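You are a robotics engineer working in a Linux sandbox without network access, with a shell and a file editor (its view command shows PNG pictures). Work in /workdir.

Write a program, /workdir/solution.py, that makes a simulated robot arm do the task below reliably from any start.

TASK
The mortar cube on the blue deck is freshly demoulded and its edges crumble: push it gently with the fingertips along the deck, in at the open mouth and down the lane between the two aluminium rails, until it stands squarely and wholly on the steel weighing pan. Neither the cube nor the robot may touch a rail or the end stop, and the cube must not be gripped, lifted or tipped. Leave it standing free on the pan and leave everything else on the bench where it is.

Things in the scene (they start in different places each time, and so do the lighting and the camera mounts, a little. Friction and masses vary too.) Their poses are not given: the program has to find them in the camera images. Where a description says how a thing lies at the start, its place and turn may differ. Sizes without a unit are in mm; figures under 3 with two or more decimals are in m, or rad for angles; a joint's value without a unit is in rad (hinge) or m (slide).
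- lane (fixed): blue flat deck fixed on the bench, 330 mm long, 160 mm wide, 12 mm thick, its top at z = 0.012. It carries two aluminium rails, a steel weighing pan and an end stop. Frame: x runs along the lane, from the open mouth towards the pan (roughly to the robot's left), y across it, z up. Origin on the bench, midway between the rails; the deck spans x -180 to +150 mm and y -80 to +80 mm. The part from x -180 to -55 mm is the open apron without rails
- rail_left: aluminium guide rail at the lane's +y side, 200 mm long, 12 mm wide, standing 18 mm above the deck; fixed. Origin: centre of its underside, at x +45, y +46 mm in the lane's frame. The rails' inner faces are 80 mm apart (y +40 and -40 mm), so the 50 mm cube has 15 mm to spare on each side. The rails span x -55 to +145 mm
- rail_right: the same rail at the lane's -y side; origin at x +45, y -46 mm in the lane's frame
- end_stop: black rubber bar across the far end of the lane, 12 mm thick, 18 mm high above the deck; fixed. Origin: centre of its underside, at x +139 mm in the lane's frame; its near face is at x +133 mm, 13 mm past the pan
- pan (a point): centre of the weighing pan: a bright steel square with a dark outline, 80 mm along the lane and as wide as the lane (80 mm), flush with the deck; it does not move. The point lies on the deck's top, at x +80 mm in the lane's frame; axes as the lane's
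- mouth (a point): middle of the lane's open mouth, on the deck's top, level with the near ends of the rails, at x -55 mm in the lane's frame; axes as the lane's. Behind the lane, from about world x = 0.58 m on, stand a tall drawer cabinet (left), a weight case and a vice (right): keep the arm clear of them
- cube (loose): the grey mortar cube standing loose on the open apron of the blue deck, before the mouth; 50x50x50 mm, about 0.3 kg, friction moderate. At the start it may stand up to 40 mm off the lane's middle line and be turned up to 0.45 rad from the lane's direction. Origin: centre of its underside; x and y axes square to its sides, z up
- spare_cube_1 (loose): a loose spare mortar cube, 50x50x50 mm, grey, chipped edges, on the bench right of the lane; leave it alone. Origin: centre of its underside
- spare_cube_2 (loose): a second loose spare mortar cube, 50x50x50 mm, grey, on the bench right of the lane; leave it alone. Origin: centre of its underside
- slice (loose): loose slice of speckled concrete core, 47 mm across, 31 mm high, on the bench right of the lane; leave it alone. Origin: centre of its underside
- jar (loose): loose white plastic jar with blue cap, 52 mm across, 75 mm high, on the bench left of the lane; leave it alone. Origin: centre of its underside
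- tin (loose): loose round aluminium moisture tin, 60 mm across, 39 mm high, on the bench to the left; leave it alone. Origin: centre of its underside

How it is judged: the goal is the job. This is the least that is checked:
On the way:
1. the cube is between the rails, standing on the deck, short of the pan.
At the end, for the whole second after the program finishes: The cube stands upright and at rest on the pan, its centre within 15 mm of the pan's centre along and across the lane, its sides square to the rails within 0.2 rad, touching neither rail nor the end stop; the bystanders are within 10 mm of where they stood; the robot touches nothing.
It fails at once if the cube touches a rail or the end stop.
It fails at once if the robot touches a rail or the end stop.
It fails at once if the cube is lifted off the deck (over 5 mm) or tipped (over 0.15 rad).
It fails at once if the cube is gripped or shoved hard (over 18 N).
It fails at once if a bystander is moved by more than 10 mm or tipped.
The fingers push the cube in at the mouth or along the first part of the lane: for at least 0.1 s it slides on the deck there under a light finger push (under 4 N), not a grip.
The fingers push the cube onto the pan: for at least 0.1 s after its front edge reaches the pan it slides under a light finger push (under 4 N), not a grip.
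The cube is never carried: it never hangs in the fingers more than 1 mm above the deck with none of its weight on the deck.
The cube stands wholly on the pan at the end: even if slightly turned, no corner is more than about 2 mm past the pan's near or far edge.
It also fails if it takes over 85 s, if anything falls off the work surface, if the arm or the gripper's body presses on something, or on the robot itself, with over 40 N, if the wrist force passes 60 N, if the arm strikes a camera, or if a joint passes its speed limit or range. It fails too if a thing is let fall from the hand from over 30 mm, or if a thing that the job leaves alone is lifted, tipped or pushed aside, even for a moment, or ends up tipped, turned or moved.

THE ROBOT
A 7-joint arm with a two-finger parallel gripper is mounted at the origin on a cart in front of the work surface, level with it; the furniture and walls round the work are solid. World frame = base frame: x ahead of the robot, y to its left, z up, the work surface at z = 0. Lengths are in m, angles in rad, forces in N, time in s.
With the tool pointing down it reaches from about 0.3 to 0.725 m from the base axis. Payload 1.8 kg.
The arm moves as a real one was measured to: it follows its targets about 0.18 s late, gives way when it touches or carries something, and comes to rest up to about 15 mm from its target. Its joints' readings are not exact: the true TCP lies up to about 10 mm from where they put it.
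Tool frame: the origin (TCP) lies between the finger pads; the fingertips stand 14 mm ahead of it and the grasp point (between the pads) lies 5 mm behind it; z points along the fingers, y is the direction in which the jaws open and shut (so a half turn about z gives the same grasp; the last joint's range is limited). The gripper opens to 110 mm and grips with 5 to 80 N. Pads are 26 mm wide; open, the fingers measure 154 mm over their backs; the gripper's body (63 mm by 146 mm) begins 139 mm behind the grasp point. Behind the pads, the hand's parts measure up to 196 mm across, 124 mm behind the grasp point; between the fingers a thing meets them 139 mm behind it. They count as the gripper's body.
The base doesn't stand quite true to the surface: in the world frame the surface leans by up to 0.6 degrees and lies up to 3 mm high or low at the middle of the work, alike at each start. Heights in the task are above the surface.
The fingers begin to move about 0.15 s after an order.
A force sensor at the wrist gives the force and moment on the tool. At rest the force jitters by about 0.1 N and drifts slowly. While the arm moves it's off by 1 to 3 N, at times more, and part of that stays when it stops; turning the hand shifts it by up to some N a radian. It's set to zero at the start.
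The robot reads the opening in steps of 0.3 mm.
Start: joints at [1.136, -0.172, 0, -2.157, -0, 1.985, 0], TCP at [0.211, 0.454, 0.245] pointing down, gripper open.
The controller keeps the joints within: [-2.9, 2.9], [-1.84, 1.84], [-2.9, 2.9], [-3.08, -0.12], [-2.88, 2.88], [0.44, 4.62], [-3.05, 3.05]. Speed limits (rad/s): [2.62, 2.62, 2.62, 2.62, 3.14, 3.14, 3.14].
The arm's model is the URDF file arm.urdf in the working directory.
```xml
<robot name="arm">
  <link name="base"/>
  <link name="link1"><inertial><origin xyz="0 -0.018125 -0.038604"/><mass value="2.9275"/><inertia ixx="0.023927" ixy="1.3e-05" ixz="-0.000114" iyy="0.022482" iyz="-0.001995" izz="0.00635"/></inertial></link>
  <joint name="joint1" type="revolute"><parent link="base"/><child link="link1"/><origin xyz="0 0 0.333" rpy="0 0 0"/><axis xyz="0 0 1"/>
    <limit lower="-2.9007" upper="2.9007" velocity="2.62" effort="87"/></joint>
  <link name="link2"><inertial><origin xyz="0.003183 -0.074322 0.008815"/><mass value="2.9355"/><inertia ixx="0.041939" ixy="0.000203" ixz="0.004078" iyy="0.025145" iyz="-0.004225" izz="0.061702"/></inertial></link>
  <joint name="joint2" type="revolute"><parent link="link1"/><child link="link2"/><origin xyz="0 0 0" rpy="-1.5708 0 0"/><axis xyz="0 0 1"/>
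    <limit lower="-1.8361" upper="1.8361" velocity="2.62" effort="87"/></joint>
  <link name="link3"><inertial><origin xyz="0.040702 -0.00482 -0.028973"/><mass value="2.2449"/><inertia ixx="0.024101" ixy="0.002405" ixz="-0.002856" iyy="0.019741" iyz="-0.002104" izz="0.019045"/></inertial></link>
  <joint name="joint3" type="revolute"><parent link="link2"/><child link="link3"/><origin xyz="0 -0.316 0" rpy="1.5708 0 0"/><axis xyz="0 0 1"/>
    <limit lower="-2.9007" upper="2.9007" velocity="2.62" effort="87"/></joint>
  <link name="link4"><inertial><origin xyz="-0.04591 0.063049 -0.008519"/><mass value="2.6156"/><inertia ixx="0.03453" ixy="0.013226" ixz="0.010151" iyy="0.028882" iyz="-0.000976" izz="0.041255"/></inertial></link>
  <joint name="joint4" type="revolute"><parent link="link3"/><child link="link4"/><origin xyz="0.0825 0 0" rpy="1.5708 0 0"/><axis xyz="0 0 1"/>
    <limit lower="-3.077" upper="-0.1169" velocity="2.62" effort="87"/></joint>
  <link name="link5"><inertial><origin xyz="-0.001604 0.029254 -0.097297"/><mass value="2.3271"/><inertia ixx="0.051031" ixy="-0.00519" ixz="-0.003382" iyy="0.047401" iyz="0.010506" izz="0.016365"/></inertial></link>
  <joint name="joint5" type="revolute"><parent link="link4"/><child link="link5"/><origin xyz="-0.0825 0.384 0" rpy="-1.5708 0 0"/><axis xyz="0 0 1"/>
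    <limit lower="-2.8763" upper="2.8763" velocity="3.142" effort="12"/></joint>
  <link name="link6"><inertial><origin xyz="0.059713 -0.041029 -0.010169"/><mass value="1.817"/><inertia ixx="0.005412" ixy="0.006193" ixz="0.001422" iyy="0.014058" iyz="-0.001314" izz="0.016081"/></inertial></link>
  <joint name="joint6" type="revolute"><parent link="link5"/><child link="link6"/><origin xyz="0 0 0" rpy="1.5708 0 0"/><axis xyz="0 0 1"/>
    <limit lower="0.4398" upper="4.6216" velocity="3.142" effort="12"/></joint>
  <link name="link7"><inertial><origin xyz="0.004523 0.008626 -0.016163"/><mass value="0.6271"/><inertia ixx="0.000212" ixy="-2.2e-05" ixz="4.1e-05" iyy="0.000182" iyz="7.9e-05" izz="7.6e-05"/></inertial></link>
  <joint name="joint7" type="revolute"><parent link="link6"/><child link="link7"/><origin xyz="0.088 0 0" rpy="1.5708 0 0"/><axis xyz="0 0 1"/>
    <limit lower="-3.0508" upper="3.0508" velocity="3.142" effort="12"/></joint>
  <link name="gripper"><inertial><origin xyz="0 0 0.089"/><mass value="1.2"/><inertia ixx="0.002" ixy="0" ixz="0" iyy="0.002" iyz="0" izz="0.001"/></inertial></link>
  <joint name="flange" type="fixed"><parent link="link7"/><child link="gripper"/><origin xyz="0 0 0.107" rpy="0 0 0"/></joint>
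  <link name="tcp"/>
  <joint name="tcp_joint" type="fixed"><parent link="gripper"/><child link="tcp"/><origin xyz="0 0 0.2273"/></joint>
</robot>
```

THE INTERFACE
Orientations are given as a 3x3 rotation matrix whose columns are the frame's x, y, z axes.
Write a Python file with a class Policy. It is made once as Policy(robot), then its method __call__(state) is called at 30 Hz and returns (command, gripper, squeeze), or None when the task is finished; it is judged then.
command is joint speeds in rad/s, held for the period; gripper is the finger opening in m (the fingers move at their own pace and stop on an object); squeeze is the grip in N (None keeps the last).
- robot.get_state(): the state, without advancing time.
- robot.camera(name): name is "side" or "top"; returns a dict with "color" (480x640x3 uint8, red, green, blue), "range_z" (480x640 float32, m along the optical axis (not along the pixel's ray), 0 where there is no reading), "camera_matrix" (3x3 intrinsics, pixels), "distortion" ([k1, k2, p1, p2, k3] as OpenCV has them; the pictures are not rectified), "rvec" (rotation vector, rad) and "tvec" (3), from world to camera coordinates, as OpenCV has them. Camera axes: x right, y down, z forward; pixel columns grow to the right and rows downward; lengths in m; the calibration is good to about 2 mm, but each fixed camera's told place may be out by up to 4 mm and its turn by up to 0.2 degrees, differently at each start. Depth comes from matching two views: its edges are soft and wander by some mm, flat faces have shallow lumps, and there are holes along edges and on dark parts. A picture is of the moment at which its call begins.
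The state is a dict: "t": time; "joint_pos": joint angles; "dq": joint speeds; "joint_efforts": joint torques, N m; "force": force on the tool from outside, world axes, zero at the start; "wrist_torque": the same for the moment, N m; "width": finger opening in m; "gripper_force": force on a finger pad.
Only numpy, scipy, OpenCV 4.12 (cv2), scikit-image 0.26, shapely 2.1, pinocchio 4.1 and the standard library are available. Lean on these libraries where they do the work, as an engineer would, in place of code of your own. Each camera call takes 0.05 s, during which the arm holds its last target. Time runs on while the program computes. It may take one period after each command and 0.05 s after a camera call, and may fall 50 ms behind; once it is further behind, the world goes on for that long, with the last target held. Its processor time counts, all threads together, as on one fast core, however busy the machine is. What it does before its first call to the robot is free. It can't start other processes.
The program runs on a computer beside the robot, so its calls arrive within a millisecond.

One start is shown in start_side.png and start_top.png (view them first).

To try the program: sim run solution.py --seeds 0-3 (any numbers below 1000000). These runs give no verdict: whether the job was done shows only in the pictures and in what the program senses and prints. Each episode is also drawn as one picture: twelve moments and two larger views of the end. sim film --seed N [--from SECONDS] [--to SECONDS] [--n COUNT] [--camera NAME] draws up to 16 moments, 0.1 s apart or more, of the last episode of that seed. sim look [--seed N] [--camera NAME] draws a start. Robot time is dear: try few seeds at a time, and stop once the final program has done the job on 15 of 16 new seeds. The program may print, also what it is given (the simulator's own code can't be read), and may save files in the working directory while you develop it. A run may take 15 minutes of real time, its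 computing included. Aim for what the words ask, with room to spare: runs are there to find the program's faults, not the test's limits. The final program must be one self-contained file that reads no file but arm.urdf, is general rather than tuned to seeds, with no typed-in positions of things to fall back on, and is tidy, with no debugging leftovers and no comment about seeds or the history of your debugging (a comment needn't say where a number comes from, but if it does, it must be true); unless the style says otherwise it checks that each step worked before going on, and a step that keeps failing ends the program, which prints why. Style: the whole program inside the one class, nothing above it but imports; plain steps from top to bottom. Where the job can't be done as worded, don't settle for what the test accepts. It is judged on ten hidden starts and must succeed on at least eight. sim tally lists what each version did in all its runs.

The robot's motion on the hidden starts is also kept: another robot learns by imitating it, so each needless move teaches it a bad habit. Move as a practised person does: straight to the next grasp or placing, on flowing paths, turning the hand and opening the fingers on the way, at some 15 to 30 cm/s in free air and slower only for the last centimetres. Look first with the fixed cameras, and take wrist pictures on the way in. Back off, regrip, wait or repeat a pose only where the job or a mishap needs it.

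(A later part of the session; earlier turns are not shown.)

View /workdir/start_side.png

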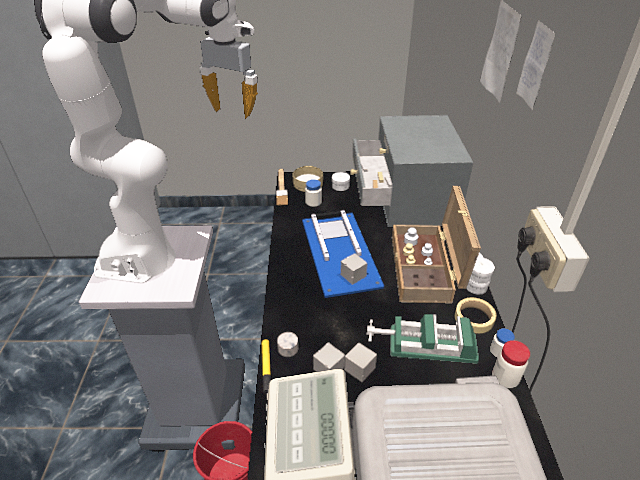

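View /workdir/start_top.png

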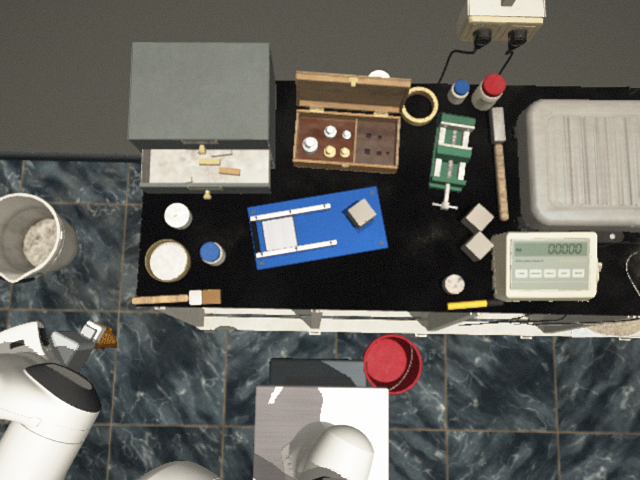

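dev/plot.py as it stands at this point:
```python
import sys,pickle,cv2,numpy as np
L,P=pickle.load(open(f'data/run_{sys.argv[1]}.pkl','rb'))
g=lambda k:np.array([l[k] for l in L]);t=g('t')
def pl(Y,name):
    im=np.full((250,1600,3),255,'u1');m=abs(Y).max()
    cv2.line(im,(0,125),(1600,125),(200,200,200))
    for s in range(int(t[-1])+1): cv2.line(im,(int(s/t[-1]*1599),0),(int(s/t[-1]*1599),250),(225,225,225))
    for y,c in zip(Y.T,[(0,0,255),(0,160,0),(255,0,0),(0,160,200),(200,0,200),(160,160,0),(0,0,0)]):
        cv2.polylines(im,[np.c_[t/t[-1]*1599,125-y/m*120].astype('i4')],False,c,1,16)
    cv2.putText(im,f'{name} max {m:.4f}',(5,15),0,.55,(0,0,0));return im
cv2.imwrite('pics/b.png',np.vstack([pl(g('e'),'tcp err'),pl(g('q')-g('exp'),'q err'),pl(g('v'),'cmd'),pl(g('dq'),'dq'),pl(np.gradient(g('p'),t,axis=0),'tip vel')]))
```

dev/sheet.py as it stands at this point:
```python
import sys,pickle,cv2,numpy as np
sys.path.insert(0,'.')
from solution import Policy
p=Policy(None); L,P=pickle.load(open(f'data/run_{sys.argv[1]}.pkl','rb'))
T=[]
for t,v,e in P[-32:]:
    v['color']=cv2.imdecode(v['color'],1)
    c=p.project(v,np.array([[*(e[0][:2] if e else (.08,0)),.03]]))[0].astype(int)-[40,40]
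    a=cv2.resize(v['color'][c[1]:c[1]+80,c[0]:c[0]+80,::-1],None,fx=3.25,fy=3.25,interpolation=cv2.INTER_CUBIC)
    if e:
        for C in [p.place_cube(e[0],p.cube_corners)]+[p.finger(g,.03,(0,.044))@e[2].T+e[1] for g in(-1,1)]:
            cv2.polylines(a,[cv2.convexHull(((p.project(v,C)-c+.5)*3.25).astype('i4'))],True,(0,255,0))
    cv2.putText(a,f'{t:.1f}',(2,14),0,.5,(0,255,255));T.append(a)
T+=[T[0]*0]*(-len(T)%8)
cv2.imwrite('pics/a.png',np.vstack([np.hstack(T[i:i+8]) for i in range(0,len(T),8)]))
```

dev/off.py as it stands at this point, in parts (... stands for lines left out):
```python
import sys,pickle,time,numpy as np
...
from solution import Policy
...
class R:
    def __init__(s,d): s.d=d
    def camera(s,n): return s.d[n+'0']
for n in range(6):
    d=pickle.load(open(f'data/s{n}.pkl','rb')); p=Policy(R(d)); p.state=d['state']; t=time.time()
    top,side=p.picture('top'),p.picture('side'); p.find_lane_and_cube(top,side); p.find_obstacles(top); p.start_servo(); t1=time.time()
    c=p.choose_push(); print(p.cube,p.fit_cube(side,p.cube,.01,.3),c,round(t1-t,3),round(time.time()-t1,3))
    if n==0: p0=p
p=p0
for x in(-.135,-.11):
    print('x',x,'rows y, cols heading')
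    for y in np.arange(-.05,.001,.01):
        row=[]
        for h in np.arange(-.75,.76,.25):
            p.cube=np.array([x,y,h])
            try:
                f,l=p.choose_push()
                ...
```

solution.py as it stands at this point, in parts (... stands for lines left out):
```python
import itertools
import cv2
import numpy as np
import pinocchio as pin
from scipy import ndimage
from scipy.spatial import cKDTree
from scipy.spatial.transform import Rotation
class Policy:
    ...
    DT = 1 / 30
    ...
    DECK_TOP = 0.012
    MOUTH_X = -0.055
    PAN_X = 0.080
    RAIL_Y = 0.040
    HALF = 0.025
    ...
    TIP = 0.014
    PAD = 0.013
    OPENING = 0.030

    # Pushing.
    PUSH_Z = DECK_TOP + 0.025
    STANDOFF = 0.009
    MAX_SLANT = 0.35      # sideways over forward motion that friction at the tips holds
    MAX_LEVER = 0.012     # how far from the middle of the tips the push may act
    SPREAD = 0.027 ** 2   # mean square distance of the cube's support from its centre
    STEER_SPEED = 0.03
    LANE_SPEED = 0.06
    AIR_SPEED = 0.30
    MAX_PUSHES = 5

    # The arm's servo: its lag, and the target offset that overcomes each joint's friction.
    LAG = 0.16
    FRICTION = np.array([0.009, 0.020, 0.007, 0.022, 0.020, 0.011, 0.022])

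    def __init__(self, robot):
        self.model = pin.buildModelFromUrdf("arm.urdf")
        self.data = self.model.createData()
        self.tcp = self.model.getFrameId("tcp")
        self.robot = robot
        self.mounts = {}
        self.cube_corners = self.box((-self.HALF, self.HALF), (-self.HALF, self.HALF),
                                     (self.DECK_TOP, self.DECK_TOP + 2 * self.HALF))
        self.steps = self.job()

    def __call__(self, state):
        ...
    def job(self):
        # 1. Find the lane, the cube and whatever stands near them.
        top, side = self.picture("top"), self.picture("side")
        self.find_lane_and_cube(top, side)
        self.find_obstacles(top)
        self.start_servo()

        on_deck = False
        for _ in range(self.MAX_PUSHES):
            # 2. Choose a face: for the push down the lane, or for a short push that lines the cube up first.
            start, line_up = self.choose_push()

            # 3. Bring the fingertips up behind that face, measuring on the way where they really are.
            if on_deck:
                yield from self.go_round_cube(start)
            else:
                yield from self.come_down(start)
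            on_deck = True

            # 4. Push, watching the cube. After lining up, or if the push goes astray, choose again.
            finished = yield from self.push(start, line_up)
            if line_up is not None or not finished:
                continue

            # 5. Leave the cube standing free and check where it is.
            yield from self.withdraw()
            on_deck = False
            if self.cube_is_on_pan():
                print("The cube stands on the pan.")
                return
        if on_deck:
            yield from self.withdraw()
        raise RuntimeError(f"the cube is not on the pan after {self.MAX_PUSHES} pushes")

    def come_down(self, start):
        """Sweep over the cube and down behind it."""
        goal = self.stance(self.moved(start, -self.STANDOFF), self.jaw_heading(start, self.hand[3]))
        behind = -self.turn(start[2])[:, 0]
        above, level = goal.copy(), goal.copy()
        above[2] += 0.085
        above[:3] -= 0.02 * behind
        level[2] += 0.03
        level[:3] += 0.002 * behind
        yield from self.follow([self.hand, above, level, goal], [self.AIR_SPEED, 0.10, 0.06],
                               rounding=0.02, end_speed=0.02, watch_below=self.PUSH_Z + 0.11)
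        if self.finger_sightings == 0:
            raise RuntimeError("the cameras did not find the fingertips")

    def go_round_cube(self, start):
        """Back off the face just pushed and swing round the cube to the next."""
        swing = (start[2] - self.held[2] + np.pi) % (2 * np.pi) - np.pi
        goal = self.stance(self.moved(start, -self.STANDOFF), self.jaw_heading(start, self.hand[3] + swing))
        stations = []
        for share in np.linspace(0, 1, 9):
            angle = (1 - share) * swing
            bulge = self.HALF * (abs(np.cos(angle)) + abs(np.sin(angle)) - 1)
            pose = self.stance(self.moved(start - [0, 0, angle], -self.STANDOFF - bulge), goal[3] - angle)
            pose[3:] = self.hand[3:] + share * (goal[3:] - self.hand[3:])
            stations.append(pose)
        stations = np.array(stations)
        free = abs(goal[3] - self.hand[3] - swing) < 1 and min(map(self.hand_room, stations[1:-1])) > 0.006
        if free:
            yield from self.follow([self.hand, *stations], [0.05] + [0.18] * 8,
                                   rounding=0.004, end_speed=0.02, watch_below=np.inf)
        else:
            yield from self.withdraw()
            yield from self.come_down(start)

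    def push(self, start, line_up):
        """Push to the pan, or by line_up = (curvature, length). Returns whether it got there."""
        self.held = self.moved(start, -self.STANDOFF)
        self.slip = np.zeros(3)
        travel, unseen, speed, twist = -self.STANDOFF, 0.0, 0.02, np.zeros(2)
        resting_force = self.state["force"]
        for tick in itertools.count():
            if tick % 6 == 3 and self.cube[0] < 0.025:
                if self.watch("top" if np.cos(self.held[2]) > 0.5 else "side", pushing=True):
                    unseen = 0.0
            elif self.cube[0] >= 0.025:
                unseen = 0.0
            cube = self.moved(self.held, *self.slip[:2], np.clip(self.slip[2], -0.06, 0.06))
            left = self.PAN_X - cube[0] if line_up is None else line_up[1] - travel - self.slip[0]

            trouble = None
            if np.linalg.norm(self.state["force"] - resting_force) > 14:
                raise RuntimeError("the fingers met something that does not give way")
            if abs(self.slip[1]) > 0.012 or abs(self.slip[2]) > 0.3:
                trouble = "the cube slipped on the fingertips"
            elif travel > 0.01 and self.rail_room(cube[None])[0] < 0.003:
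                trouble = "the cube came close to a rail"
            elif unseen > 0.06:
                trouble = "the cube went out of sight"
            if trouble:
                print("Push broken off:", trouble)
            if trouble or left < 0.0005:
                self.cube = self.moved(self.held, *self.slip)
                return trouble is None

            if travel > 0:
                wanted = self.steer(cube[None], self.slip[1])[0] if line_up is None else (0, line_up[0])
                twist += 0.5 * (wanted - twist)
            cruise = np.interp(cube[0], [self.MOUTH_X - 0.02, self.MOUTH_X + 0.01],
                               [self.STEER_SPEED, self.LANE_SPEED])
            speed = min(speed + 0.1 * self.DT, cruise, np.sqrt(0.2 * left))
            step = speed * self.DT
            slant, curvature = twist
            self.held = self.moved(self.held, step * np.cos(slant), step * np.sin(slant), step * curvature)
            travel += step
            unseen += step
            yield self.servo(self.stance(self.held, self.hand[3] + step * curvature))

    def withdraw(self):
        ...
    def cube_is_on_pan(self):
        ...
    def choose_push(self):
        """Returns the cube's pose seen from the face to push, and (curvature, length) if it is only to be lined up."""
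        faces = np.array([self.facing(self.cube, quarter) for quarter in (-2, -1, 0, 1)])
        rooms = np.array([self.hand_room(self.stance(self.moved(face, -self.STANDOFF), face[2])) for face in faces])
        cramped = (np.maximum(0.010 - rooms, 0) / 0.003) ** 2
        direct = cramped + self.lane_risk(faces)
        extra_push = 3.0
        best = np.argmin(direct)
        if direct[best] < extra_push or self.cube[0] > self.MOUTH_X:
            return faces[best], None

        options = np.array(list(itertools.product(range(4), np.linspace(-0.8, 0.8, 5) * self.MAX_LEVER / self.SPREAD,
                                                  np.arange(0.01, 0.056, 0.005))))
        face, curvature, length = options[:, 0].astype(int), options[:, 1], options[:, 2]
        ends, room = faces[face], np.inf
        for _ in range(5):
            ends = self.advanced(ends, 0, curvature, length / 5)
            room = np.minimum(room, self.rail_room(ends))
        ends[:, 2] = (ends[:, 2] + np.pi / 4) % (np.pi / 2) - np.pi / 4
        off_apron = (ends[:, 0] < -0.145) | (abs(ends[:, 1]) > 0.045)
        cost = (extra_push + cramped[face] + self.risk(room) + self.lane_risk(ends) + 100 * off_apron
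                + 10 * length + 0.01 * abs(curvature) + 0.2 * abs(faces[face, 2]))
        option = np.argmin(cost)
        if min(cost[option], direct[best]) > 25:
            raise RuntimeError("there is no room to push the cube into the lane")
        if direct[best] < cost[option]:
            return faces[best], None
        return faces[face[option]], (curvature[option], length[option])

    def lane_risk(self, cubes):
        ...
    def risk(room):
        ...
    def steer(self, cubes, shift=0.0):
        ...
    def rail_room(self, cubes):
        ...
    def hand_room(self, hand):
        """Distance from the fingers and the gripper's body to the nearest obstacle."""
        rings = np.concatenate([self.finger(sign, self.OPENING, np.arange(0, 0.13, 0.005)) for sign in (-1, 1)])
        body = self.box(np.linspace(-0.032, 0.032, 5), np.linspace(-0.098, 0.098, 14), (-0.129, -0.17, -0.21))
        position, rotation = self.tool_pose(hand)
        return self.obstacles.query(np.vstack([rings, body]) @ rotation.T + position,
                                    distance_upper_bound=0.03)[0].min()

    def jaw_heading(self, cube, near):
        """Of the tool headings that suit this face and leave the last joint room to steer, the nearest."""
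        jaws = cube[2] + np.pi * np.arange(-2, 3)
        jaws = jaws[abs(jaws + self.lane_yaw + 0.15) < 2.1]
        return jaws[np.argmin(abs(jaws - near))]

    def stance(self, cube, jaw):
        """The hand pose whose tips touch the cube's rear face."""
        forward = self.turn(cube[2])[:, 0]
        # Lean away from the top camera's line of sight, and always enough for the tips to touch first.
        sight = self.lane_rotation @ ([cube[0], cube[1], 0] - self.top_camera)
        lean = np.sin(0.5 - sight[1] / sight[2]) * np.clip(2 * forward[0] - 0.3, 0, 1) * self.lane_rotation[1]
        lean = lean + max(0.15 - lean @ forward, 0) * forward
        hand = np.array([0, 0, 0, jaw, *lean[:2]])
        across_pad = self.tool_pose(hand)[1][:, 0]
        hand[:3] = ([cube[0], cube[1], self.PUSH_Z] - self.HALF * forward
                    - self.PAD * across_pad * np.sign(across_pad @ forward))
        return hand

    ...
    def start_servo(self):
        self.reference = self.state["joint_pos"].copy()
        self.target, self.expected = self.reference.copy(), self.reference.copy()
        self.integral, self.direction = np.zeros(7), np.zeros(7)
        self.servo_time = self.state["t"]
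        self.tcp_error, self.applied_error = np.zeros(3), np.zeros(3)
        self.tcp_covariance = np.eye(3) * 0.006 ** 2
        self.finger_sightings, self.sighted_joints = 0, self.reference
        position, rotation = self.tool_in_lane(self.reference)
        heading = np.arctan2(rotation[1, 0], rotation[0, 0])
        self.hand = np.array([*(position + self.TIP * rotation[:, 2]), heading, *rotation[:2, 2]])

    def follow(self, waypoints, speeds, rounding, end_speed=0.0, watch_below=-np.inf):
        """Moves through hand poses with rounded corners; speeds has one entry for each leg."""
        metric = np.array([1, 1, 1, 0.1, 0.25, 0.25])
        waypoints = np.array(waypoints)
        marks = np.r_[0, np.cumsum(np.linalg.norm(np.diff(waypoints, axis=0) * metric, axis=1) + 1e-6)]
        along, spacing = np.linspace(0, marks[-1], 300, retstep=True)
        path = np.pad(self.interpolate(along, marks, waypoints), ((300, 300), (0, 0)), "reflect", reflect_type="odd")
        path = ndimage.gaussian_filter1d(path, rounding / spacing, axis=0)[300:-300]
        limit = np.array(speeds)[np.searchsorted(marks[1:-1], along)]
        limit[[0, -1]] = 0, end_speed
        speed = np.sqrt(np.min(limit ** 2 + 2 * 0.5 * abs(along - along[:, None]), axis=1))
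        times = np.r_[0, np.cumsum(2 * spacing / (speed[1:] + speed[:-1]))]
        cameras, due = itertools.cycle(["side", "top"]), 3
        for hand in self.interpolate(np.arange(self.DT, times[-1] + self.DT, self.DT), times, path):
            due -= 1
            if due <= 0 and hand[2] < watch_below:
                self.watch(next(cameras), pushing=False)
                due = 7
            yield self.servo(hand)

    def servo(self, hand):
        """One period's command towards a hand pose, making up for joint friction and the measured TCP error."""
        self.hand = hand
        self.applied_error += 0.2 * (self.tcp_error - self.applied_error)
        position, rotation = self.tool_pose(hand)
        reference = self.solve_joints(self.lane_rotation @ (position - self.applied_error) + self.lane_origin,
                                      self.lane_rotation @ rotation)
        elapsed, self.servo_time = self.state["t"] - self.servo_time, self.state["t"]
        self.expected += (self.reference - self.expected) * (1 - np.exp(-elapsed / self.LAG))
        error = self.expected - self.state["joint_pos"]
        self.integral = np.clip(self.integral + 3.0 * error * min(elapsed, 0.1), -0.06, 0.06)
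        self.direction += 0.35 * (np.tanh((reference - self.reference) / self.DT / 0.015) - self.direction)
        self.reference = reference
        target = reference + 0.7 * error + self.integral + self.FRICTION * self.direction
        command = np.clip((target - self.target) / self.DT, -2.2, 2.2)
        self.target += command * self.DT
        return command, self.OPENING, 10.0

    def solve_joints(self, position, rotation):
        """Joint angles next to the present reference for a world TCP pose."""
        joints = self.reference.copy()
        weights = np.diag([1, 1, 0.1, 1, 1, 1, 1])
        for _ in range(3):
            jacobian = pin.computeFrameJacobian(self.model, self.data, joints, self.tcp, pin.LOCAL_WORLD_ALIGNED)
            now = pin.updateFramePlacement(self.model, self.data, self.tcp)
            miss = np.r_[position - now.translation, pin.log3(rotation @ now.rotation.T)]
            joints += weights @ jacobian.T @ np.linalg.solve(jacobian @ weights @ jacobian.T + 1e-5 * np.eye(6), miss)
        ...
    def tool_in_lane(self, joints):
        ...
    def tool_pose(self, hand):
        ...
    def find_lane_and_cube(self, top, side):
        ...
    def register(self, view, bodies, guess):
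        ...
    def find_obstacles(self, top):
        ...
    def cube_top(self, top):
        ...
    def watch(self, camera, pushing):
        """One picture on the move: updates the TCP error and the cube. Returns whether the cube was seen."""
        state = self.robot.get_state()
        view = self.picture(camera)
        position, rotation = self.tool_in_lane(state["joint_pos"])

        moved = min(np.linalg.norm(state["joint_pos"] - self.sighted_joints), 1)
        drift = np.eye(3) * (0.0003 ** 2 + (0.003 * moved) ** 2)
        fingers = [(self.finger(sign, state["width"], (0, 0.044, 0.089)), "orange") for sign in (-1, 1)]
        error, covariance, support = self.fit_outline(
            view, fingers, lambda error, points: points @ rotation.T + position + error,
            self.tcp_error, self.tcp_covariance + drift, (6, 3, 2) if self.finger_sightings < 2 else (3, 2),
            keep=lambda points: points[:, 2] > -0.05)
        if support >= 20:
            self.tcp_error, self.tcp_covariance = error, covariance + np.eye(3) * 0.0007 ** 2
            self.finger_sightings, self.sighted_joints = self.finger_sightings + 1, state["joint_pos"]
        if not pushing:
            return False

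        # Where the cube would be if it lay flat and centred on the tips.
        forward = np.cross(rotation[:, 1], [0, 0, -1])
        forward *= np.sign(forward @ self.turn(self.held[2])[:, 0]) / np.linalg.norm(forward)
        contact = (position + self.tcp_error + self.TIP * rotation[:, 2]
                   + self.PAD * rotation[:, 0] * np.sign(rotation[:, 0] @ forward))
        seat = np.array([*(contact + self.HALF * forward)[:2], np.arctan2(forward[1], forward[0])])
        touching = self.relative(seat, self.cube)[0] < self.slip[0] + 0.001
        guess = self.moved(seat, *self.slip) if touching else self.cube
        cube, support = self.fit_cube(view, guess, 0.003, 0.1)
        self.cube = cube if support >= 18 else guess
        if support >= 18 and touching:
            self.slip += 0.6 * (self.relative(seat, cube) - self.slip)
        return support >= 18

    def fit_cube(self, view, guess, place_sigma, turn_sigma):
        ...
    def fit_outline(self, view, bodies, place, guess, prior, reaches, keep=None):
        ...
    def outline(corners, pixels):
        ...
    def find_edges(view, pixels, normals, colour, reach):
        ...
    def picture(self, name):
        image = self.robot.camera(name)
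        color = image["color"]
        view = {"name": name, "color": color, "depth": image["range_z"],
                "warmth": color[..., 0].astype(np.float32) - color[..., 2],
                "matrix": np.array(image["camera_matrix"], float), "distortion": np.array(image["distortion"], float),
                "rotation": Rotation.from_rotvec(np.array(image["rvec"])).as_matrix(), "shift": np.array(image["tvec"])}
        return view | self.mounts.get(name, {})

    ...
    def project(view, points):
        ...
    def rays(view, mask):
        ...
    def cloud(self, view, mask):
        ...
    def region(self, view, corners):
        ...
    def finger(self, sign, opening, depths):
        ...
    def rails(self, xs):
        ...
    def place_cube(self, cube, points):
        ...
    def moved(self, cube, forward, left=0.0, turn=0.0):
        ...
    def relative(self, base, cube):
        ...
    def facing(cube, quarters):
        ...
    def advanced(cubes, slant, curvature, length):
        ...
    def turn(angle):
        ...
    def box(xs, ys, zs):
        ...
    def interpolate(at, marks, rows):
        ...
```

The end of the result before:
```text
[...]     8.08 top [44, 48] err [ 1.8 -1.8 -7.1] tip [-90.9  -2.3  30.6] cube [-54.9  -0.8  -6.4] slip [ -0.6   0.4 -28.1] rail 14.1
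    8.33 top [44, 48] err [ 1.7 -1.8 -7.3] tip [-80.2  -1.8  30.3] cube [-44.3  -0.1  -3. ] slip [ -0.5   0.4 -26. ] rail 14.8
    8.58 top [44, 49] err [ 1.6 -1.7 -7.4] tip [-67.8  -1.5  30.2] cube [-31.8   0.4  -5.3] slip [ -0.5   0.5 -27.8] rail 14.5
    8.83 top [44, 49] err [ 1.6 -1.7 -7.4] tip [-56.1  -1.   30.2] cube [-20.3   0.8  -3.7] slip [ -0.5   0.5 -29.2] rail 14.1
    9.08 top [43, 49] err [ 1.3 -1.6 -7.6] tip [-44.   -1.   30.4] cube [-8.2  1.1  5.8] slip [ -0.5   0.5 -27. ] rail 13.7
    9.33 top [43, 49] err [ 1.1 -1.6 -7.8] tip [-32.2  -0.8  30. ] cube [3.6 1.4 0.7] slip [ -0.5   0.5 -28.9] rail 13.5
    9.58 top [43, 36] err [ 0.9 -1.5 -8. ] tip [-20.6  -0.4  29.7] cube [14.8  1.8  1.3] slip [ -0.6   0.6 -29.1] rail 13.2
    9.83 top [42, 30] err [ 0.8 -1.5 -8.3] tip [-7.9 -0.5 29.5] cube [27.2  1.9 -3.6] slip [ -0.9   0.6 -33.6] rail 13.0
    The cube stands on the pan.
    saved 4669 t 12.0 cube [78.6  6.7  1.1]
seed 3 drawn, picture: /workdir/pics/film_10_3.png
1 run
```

```bash
cd /workdir; python3 dev/plot.py 4669; python3 dev/sheet.py 4669
```

View /workdir/pics/b.png

View /workdir/pics/a.png

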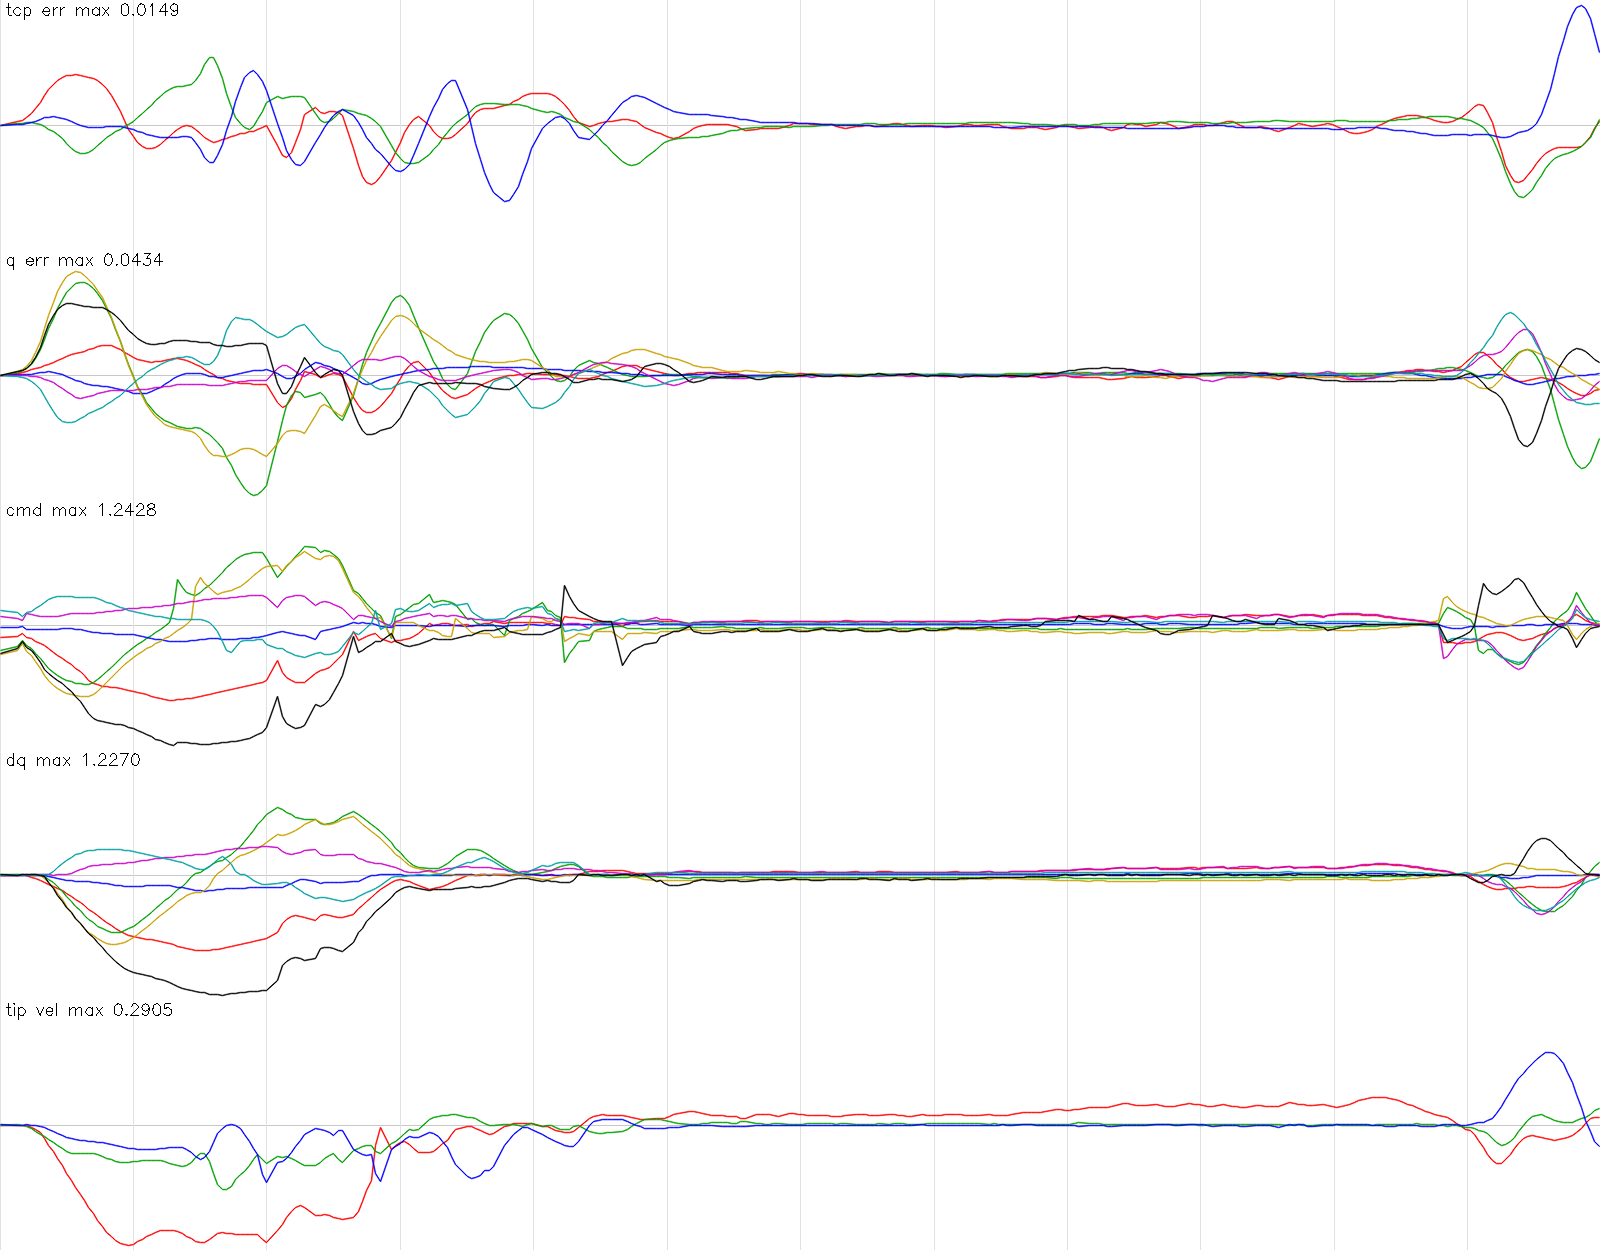

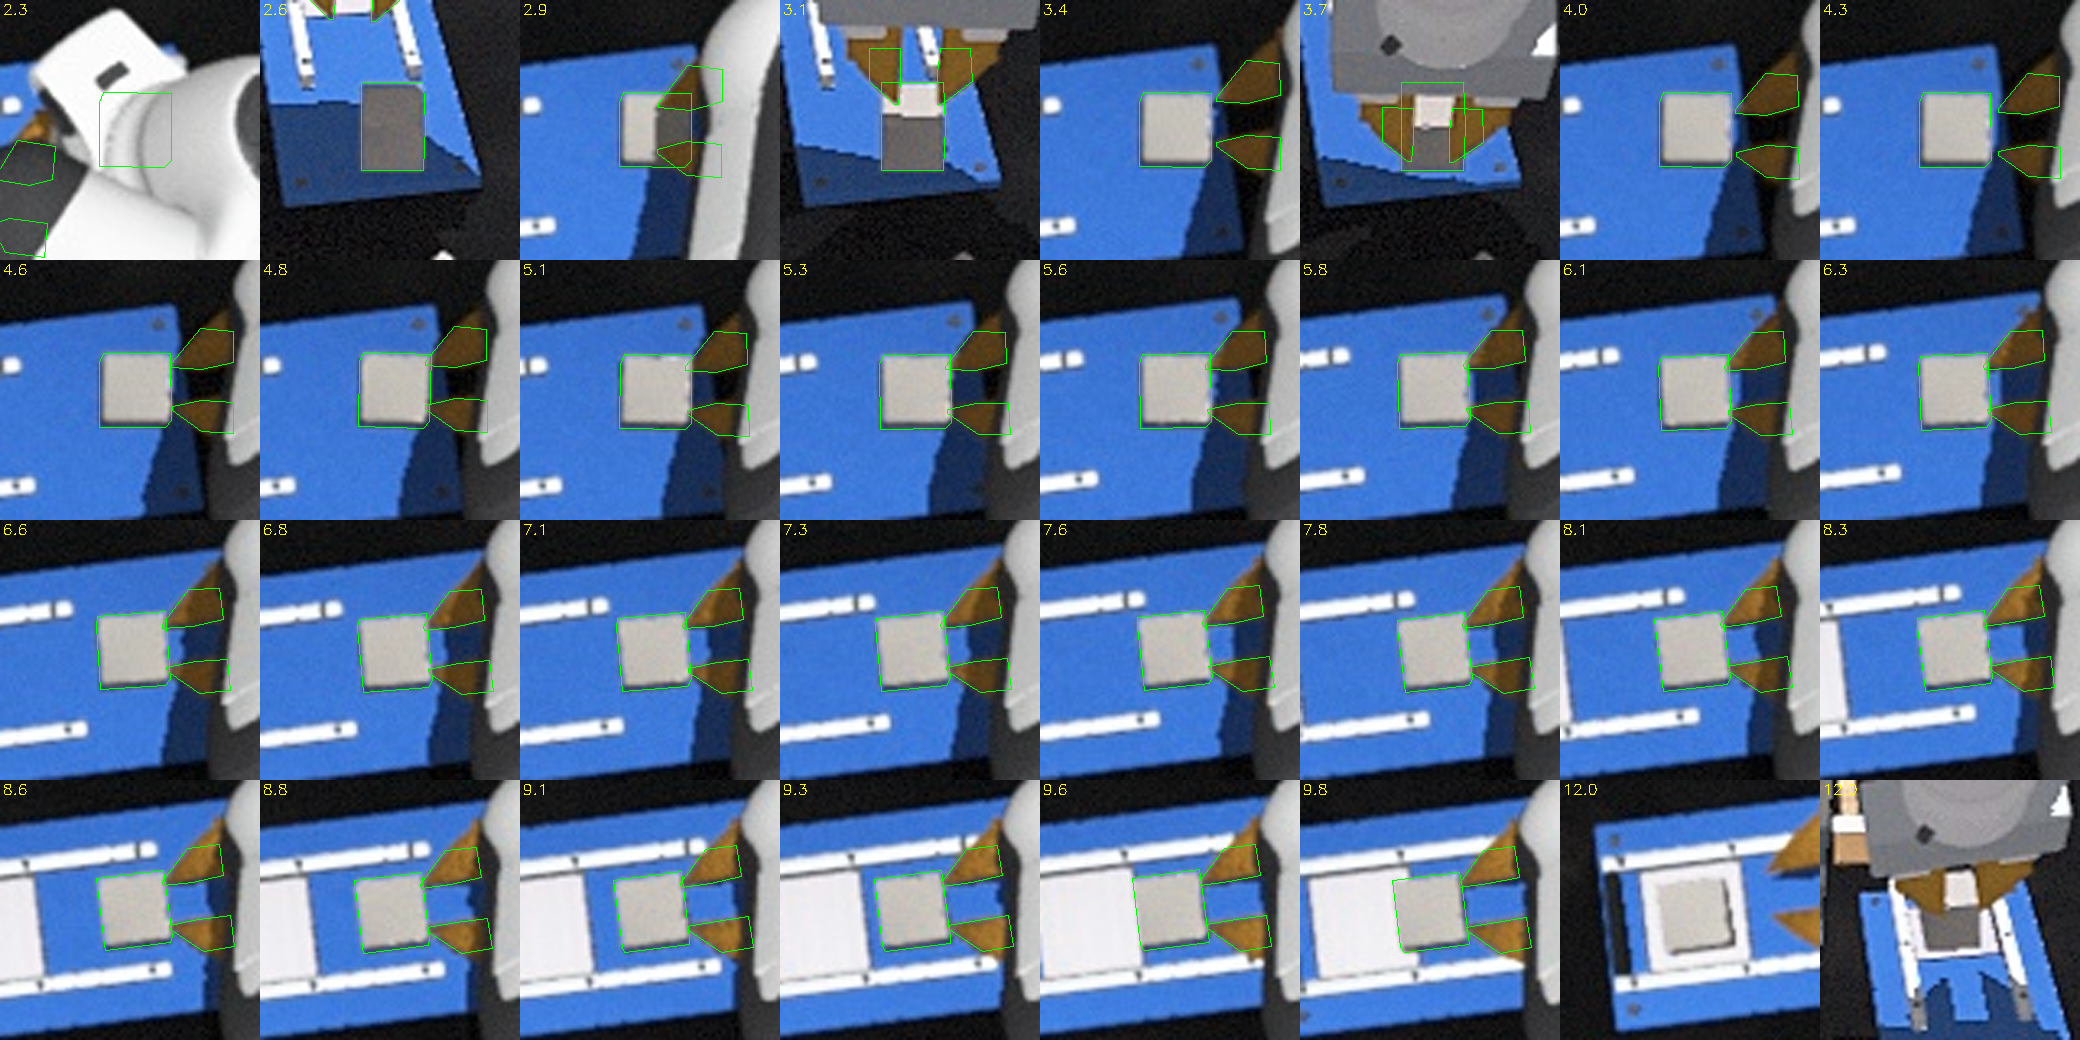

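```bash
cd /workdir; python3 - <<'E'
s=open('solution.py').read()
def rep(a,b):
    global s
    assert s.count(a)==1,(a,s.count(a)); s=s.replace(a,b)
def between(a,b,new):
    global s
    i=s.index(a);j=s.index(b,i); s=s[:i]+new+s[j:]
between("    # The arm's servo:","    def __init__",'''    # The arm's spring, damper and friction, fitted to its logged motion: at the joints and at the flange.
    JOINT_SPRING = np.diag([40, 30, 50, 25, 35, 25, 10])
    JOINT_DAMPER = np.diag([6.2, 6.9, 7.3, 6.4, 4.0, 2.9, 1.6])
    FLANGE_SPRING = np.diag([390, 390, 390, 15, 15, 15])
    FLANGE_DAMPER = np.diag([38, 38, 38, 2.2, 2.2, 2.2])
    FRICTION = np.array([0.9, 1.1, 0.7, 1.2, 1.0, 0.5, 0.5])
    DELAY = 0.04

''')
rep('''        self.robot = robot
''','''        self.flange = self.model.getFrameId("gripper")
        self.robot = robot
''')
between("        self.target, self.expected =","        self.tcp_error, self.applied",'''        self.target, self.expected = self.reference.copy(), self.reference.copy()
        self.velocity, self.integral = np.zeros(7), np.zeros(7)
        self.servo_time = self.state["t"] - self.DT
''')
between("        elapsed, self.servo_time =","        command = np.clip",'''        elapsed, self.servo_time = self.state["t"] - self.servo_time, self.state["t"]

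        # The motion expected of the joints is the reference after a critically damped filter.
        rate, towards = 14.0, (self.reference + reference) / 2
        gap, decay = self.expected - towards, np.exp(-rate * elapsed)
        drive = (self.velocity + rate * gap) * elapsed
        velocity = (self.velocity - rate * drive) * decay
        acceleration = (velocity - self.velocity) / elapsed
        self.reference, self.expected, self.velocity = reference, towards + (gap + drive) * decay, velocity

        # The target leads it by the stretch of the arm's spring that this motion needs.
        jacobian = pin.computeFrameJacobian(self.model, self.data, self.expected, self.flange, pin.LOCAL_WORLD_ALIGNED)
        spring = self.JOINT_SPRING + jacobian.T @ self.FLANGE_SPRING @ jacobian
        damper = self.JOINT_DAMPER + jacobian.T @ self.FLANGE_DAMPER @ jacobian
        torque = (pin.crba(self.model, self.data, self.expected) @ acceleration + damper @ velocity
                  + self.FRICTION * np.tanh((velocity + 0.05 * acceleration) / 0.015))
        error = self.expected - velocity * (self.DELAY + self.DT / 2) - self.state["joint_pos"]
        self.integral = np.clip(self.integral + self.KI * error * min(elapsed, 0.1), -0.06, 0.06)
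        target = self.expected + np.linalg.solve(spring, torque) + self.KP * error + self.integral
''')
rep("    DELAY = 0.04\n","    DELAY = 0.04\n    KI = 2.5\n    KP = 0.5\n")
rep('''        return view | self.mounts''','''        self.state = self.robot.get_state()
        return view | self.mounts''')
rep('''        state = self.robot.get_state()
        view =''','''        state = self.state
        view =''')
between('''        cameras, due =''',"    def servo",'''        began = self.servo_time = max(self.servo_time, self.state["t"] - self.DT)
        pictures = times[-1] - watch_time + np.arange(0, watch_time - 0.1, 0.25)
        pictures = list(zip(pictures, itertools.cycle(["top", "side"])))
        while self.servo_time - began < times[-1]:
            if pictures and self.state["t"] - began > pictures[0][0]:
                self.watch(pictures.pop(0)[1], pushing=False)
            yield self.servo(self.interpolate([self.state["t"] - began], times, path)[0])

''')
rep("watch_below=-np.inf","watch_time=0.0")
rep('''speeds has one entry for each leg."""''','''speeds has one entry for each leg.

        The cameras follow the fingers for the last watch_time seconds.
        """''')
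rep("watch_below=self.PUSH_Z + 0.11","watch_time=1.0")
rep("watch_below=np.inf","watch_time=0.5")
rep('''            speed = min(speed + 0.1 * self.DT, cruise, np.sqrt(0.2 * left))
            step = speed * self.DT
''','''            elapsed = min(self.state["t"] - self.servo_time, 0.1)
            speed = min(speed + 0.1 * elapsed, cruise, np.sqrt(0.2 * left))
            step = speed * elapsed
''')
rep("STEER_SPEED = 0.03","STEER_SPEED = 0.028");rep("LANE_SPEED = 0.06","LANE_SPEED = 0.055")

# wrist choice for the whole plan
between("    def jaw_heading","    def stance",'''    def jaw_heading(self, headings, near):
        """The tool heading for the first of these push headings that keeps the last joint in range for all of them."""
        half_turns = np.pi * np.arange(-2, 3)
        world = np.add.outer(half_turns, headings) + self.lane_yaw
        beyond = np.maximum(abs(world + 0.5) - 2.5, 0).max(1)
        jaws = headings[0] + half_turns
        return jaws[np.argmin(100 * beyond + abs(jaws - near))]

''')
rep("start, line_up = self.choose_push()","start, line_up, headings = self.choose_push()")
rep("yield from self.go_round_cube(start)","yield from self.go_round_cube(start, headings)")
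s=s.replace("self.come_down(start)","self.come_down(start, headings)").replace("def come_down(self, start)","def come_down(self, start, headings)").replace("def go_round_cube(self, start)","def go_round_cube(self, start, headings)").replace("self.jaw_heading(start,","self.jaw_heading(headings,")
s=s.replace("return faces[best], None","return faces[best], None, [faces[best, 2], 0]")
rep("return faces[face[option]], (curvature[option], length[option])","""start = faces[face[option]]
        headings = [start[2], start[2] + curvature[option] * length[option], ends[option, 2], 0]
        return start, (curvature[option], length[option]), headings""")
rep('''        """Returns the cube's pose seen from the face to push, and (curvature, length) if it is only to be lined up."""''','''        """Chooses between pushing down the lane at once and lining the cube up first.

        Returns the cube's pose headed for the push, (curvature, length) if it is a lining-up push,
        and the headings the hand will push in from here to the pan.
        """''')
rep("+ 10 * length + 0.01 * abs(curvature) + 0.2 * abs(faces[face, 2]))","+ 10 * length + 0.01 * abs(curvature) + 0.2 * abs(faces[face, 2]) + 1.5 * ends[:, 2] ** 2)")
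open('solution.py','w').write(s)
E
sed -i 's/    def camera(s,n)/    def get_state(s): return s.d["state"]\n    def camera(s,n)/; s/f,l=p.choose_push()/f,l,_=p.choose_push()/' dev/off.py
cat > dev/servo2.py <<'E'
import sys,pickle,numpy as np
sys.path[:0]=['.','dev']
src=open('dev/servo.py').read(); exec(src[:src.index('def trial')])
from solution import Policy as S
# replay the closed-loop log through the model
L,_=pickle.load(open('data/run_4669.pkl','rb')); pl=Plant(L[0]['q']);E=[]
for a,b in zip(L,L[1:]):
    if b['t']-a['t']>.04: pl.step(np.zeros(7),b['t']-a['t']-1/30)
    pl.step(a['v'],1/30); E.append(P.fk(pl.q)[0]-P.fk(b['q'])[0])
print('model miss',np.abs(E).max(0)*1e3,np.std(E,0)*1e3)
d=pickle.load(open('data/s0.pkl','rb'))
def run(cube,fs=1,save=None,**kw):
    pl=Plant(d['state']['joint_pos'],fs)
    class R:
        def get_state(s): return dict(t=pl.t,joint_pos=pl.q.copy(),force=np.zeros(3),width=.03)
        def camera(s,n): pl.step(np.zeros(7),.05); return d[n+'0']
    class T(S):
        def find_obstacles(s,top): super().find_obstacles(top); s.cube=np.array(cube)
        def watch(s,c,pushing):
            r.camera(c); s.state=r.get_state(); s.finger_sightings+=1
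            if pushing: s.cube=s.held.copy()
            return True
        def cube_is_on_pan(s): return True
        def push(s,*a): s.ph=1; x=yield from super().push(*a); s.ph=2; return x
    r=R(); p=T(r); p.ph=0; p.__dict__.update(kw); L=[]
    while (o:=p(r.get_state())) is not None:
        a=p.tool_in_lane(pl.q)[0]; ex=p.expected-p.velocity*(p.DELAY+1/60)
        L.append(dict(t=pl.t,q=pl.q,exp=ex,e=a-p.tool_in_lane(ex)[0],v=o[0],dq=pl.v,p=a,ph=p.ph)); pl.step(o[0],1/30)
    if save: pickle.dump((L,0),open(f'data/run_{save}.pkl','wb'))
    e=np.array([l['e'] for l in L])*1e3; ph=np.array([l['ph'] for l in L])
    return np.r_[abs(e).max(0),abs(e[ph==1]).max(0),pl.t]
if __name__=='__main__':
  import io,contextlib
  for kw in[dict(KP=0,KI=1.5),dict(KP=.5,KI=2.5),dict(KP=.8,KI=2.5),dict(KP=.5,KI=4),dict(DELAY=.02),dict(DELAY=.06)]:
    with contextlib.redirect_stdout(io.StringIO()): o=[run([-.13,-.04,0],f,**kw) for f in(1,.75,1.25)]
    print(kw,*o)
  run([-.13,-.04,0],save='x')
E
python3 dev/servo2.py; python3 dev/plot.py x; python3 dev/off.py
```

View /workdir/pics/b.png

```text
model miss [3.  7.4 6. ] [0.7 3.  1.5]
{'KP': 0, 'KI': 1.5} [ 2.6  1.4  1.   1.9  0.9  0.5 14.1] [ 2.1  2.1  1.5  1.9  1.6  1.2 14.1] [ 3.2  3.8  2.7  3.2  2.4  2.6 14.1]
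{'KP': 0.5, 'KI': 2.5} [ 1.8  1.2  1.3  1.7  0.7  0.6 14.1] [ 1.5  1.6  1.4  1.5  1.2  0.9 14.1] [ 2.8  2.8  2.4  2.2  1.7  1.9 14.1]
{'KP': 0.8, 'KI': 2.5} [ 1.5  1.1  1.4  1.5  0.7  0.6 14.1] [ 1.4  1.4  1.4  1.4  1.1  0.8 14.1] [ 2.4  2.5  2.3  2.1  1.5  1.6 14.1]
{'KP': 0.5, 'KI': 4} [ 2.   1.2  1.5  2.   0.6  0.9 14.1] [ 1.5  1.5  1.4  1.5  1.3  0.9 14.1] [ 3.   2.8  2.3  2.2  1.6  2.2 14.1]
{'DELAY': 0.02} [ 3.8  2.   3.1  2.3  0.9  1.3 14.1] [ 2.6  1.9  2.8  1.7  1.4  1.2 14.1] [ 5.3  4.1  3.3  3.   1.8  2.3 14.1]
{'DELAY': 0.06} [ 2.8  1.9  2.1  1.3  0.7  1.  14.1] [ 3.6  2.9  2.3  1.5  1.5  1.4 14.1] [ 3.9  2.7  2.5  1.9  1.6  1.8 14.1]
The cube stands on the pan.
[-0.117 -0.016 -0.528] (array([-0.117, -0.016, -0.5  ]), np.int64(61)) (array([-0.117, -0.016,  1.042]), (np.float64(13.168724279835393), np.float64(0.024999999999999998)), [np.float64(1.0423424008910458), np.float64(1.3715605078869306), np.float64(-0.19923581890796616), 0]) 0.204 0.091
[-0.136 -0.019 -1.334] (array([-0.136, -0.019, -1.353]), np.int64(60)) (array([-0.136, -0.019,  0.237]), None, [np.float64(0.2367448680898494), 0]) 0.204 0.031
[-0.138 -0.014 -0.136] (array([-0.139, -0.013, -0.137]), np.int64(58)) (array([-0.138, -0.014, -0.136]), None, [np.float64(-0.13582322940919145), 0]) 0.213 0.033
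[-0.13  -0.008  0.67 ] (array([-0.13 , -0.008,  0.67 ]), np.int64(62)) (array([-0.13 , -0.008,  0.67 ]), None, [np.float64(0.6700269638764227), 0]) 0.181 0.031
[-0.132  0.022 -0.788] (array([-0.134,  0.022, -0.793]), np.int64(58)) (array([-0.132,  0.022, -0.788]), None, [np.float64(-0.78805072135895), 0]) 0.169 0.034
[-0.107  0.002 -0.834] (array([-0.108,  0.002, -0.826]), np.int64(62)) (array([-0.107,  0.002, -0.834]), (np.float64(-13.168724279835393), np.float64(0.019999999999999997)), [np.float64(-0.8344540570039176), np.float64(-1.0978285426006256), np.float64(0.472967784194271), 0]) 0.204 0.081
x -0.135 rows y, cols heading
-0.05 direct+0.8 r13.0      direct+1.1 r13.0      +1.3 k +7 d40 r12.5   +1.6 k +0 d40 r12.8   +1.8 k +0 d25 r13.0   direct+0.5 r10.1      direct+0.8 r13.0     
-0.04 direct+0.8 r13.0      direct+1.1 r12.5      +1.3 k +7 d35 r13.0   +1.6 k +0 d30 r12.8   direct+0.2 r 9.1      direct+0.5 r12.1      direct+0.8 r13.0     
-0.03 direct+0.8 r12.8      direct+1.1 r10.8      +1.3 k+13 d20 r12.9   +1.6 k +0 d20 r12.8   direct+0.2 r11.3      direct+0.5 r13.0      direct+0.8 r13.0     
-0.02 direct+0.8 r11.1      +1.1 k+13 d25 r13.0   +1.3 k+13 d15 r13.0   direct+0.0 r10.6      direct+0.2 r13.0      direct+0.5 r13.0      direct+0.8 r11.7     
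-0.01 +0.8 k+13 d30 r13.0   +1.1 k+13 d20 r13.0   direct-0.2 r 9.9      direct+0.0 r12.8      direct+0.2 r13.0      direct+0.5 r11.9      direct+0.8 r 8.3     
+0.00 +0.8 k+13 d25 r13.0   direct-0.5 r 9.4      direct-0.2 r12.2      direct+0.0 r13.0      direct+0.2 r12.2      direct+0.5 r 9.4      -0.8 k-13 d25 r13.0  
x -0.11 rows y, cols heading
-0.05 +0.8 k+13 d55 r13.0   direct+1.1 r12.5      +1.3 k +7 d45 r13.0   +1.6 k +0 d45 r13.0   +1.8 k +0 d35 r13.0   +2.1 k -7 d35 r13.0   +0.8 k+13 d55 r12.7  
-0.04 direct+0.8 r11.8      direct+1.1 r13.0      +1.3 k+13 d30 r12.9   +1.6 k +0 d35 r13.0   +1.8 k +0 d25 r13.0   +2.1 k-13 d30 r13.0   direct+0.8 r10.8     
-0.03 direct+0.8 r13.0      direct+1.1 r11.4      +1.3 k +7 d30 r13.0   +1.6 k +0 d25 r13.0   +1.8 k +0 d15 r12.8   direct+0.5 r10.5      direct+0.8 r13.0     
-0.02 direct+0.8 r11.4      +1.1 k+13 d25 r13.0   +1.3 k +7 d20 r13.0   +1.6 k +0 d15 r13.0   direct+0.2 r10.6      direct+0.5 r13.0      direct+0.8 r12.0     
-0.01 +0.8 k+13 d25 r13.0   +1.1 k+13 d20 r13.0   +1.3 k +0 d15 r13.0   direct+0.0 r11.0      direct+0.2 r13.0      direct+0.5 r11.8      +0.8 k+13 d30 r13.0  
+0.00 +0.8 k+13 d20 r13.0   +1.1 k+13 d15 r13.0   direct-0.2 r11.3      direct+0.0 r13.0      direct+0.2 r11.3      -1.1 k-13 d15 r13.0   -0.8 k-13 d20 r13.0
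```

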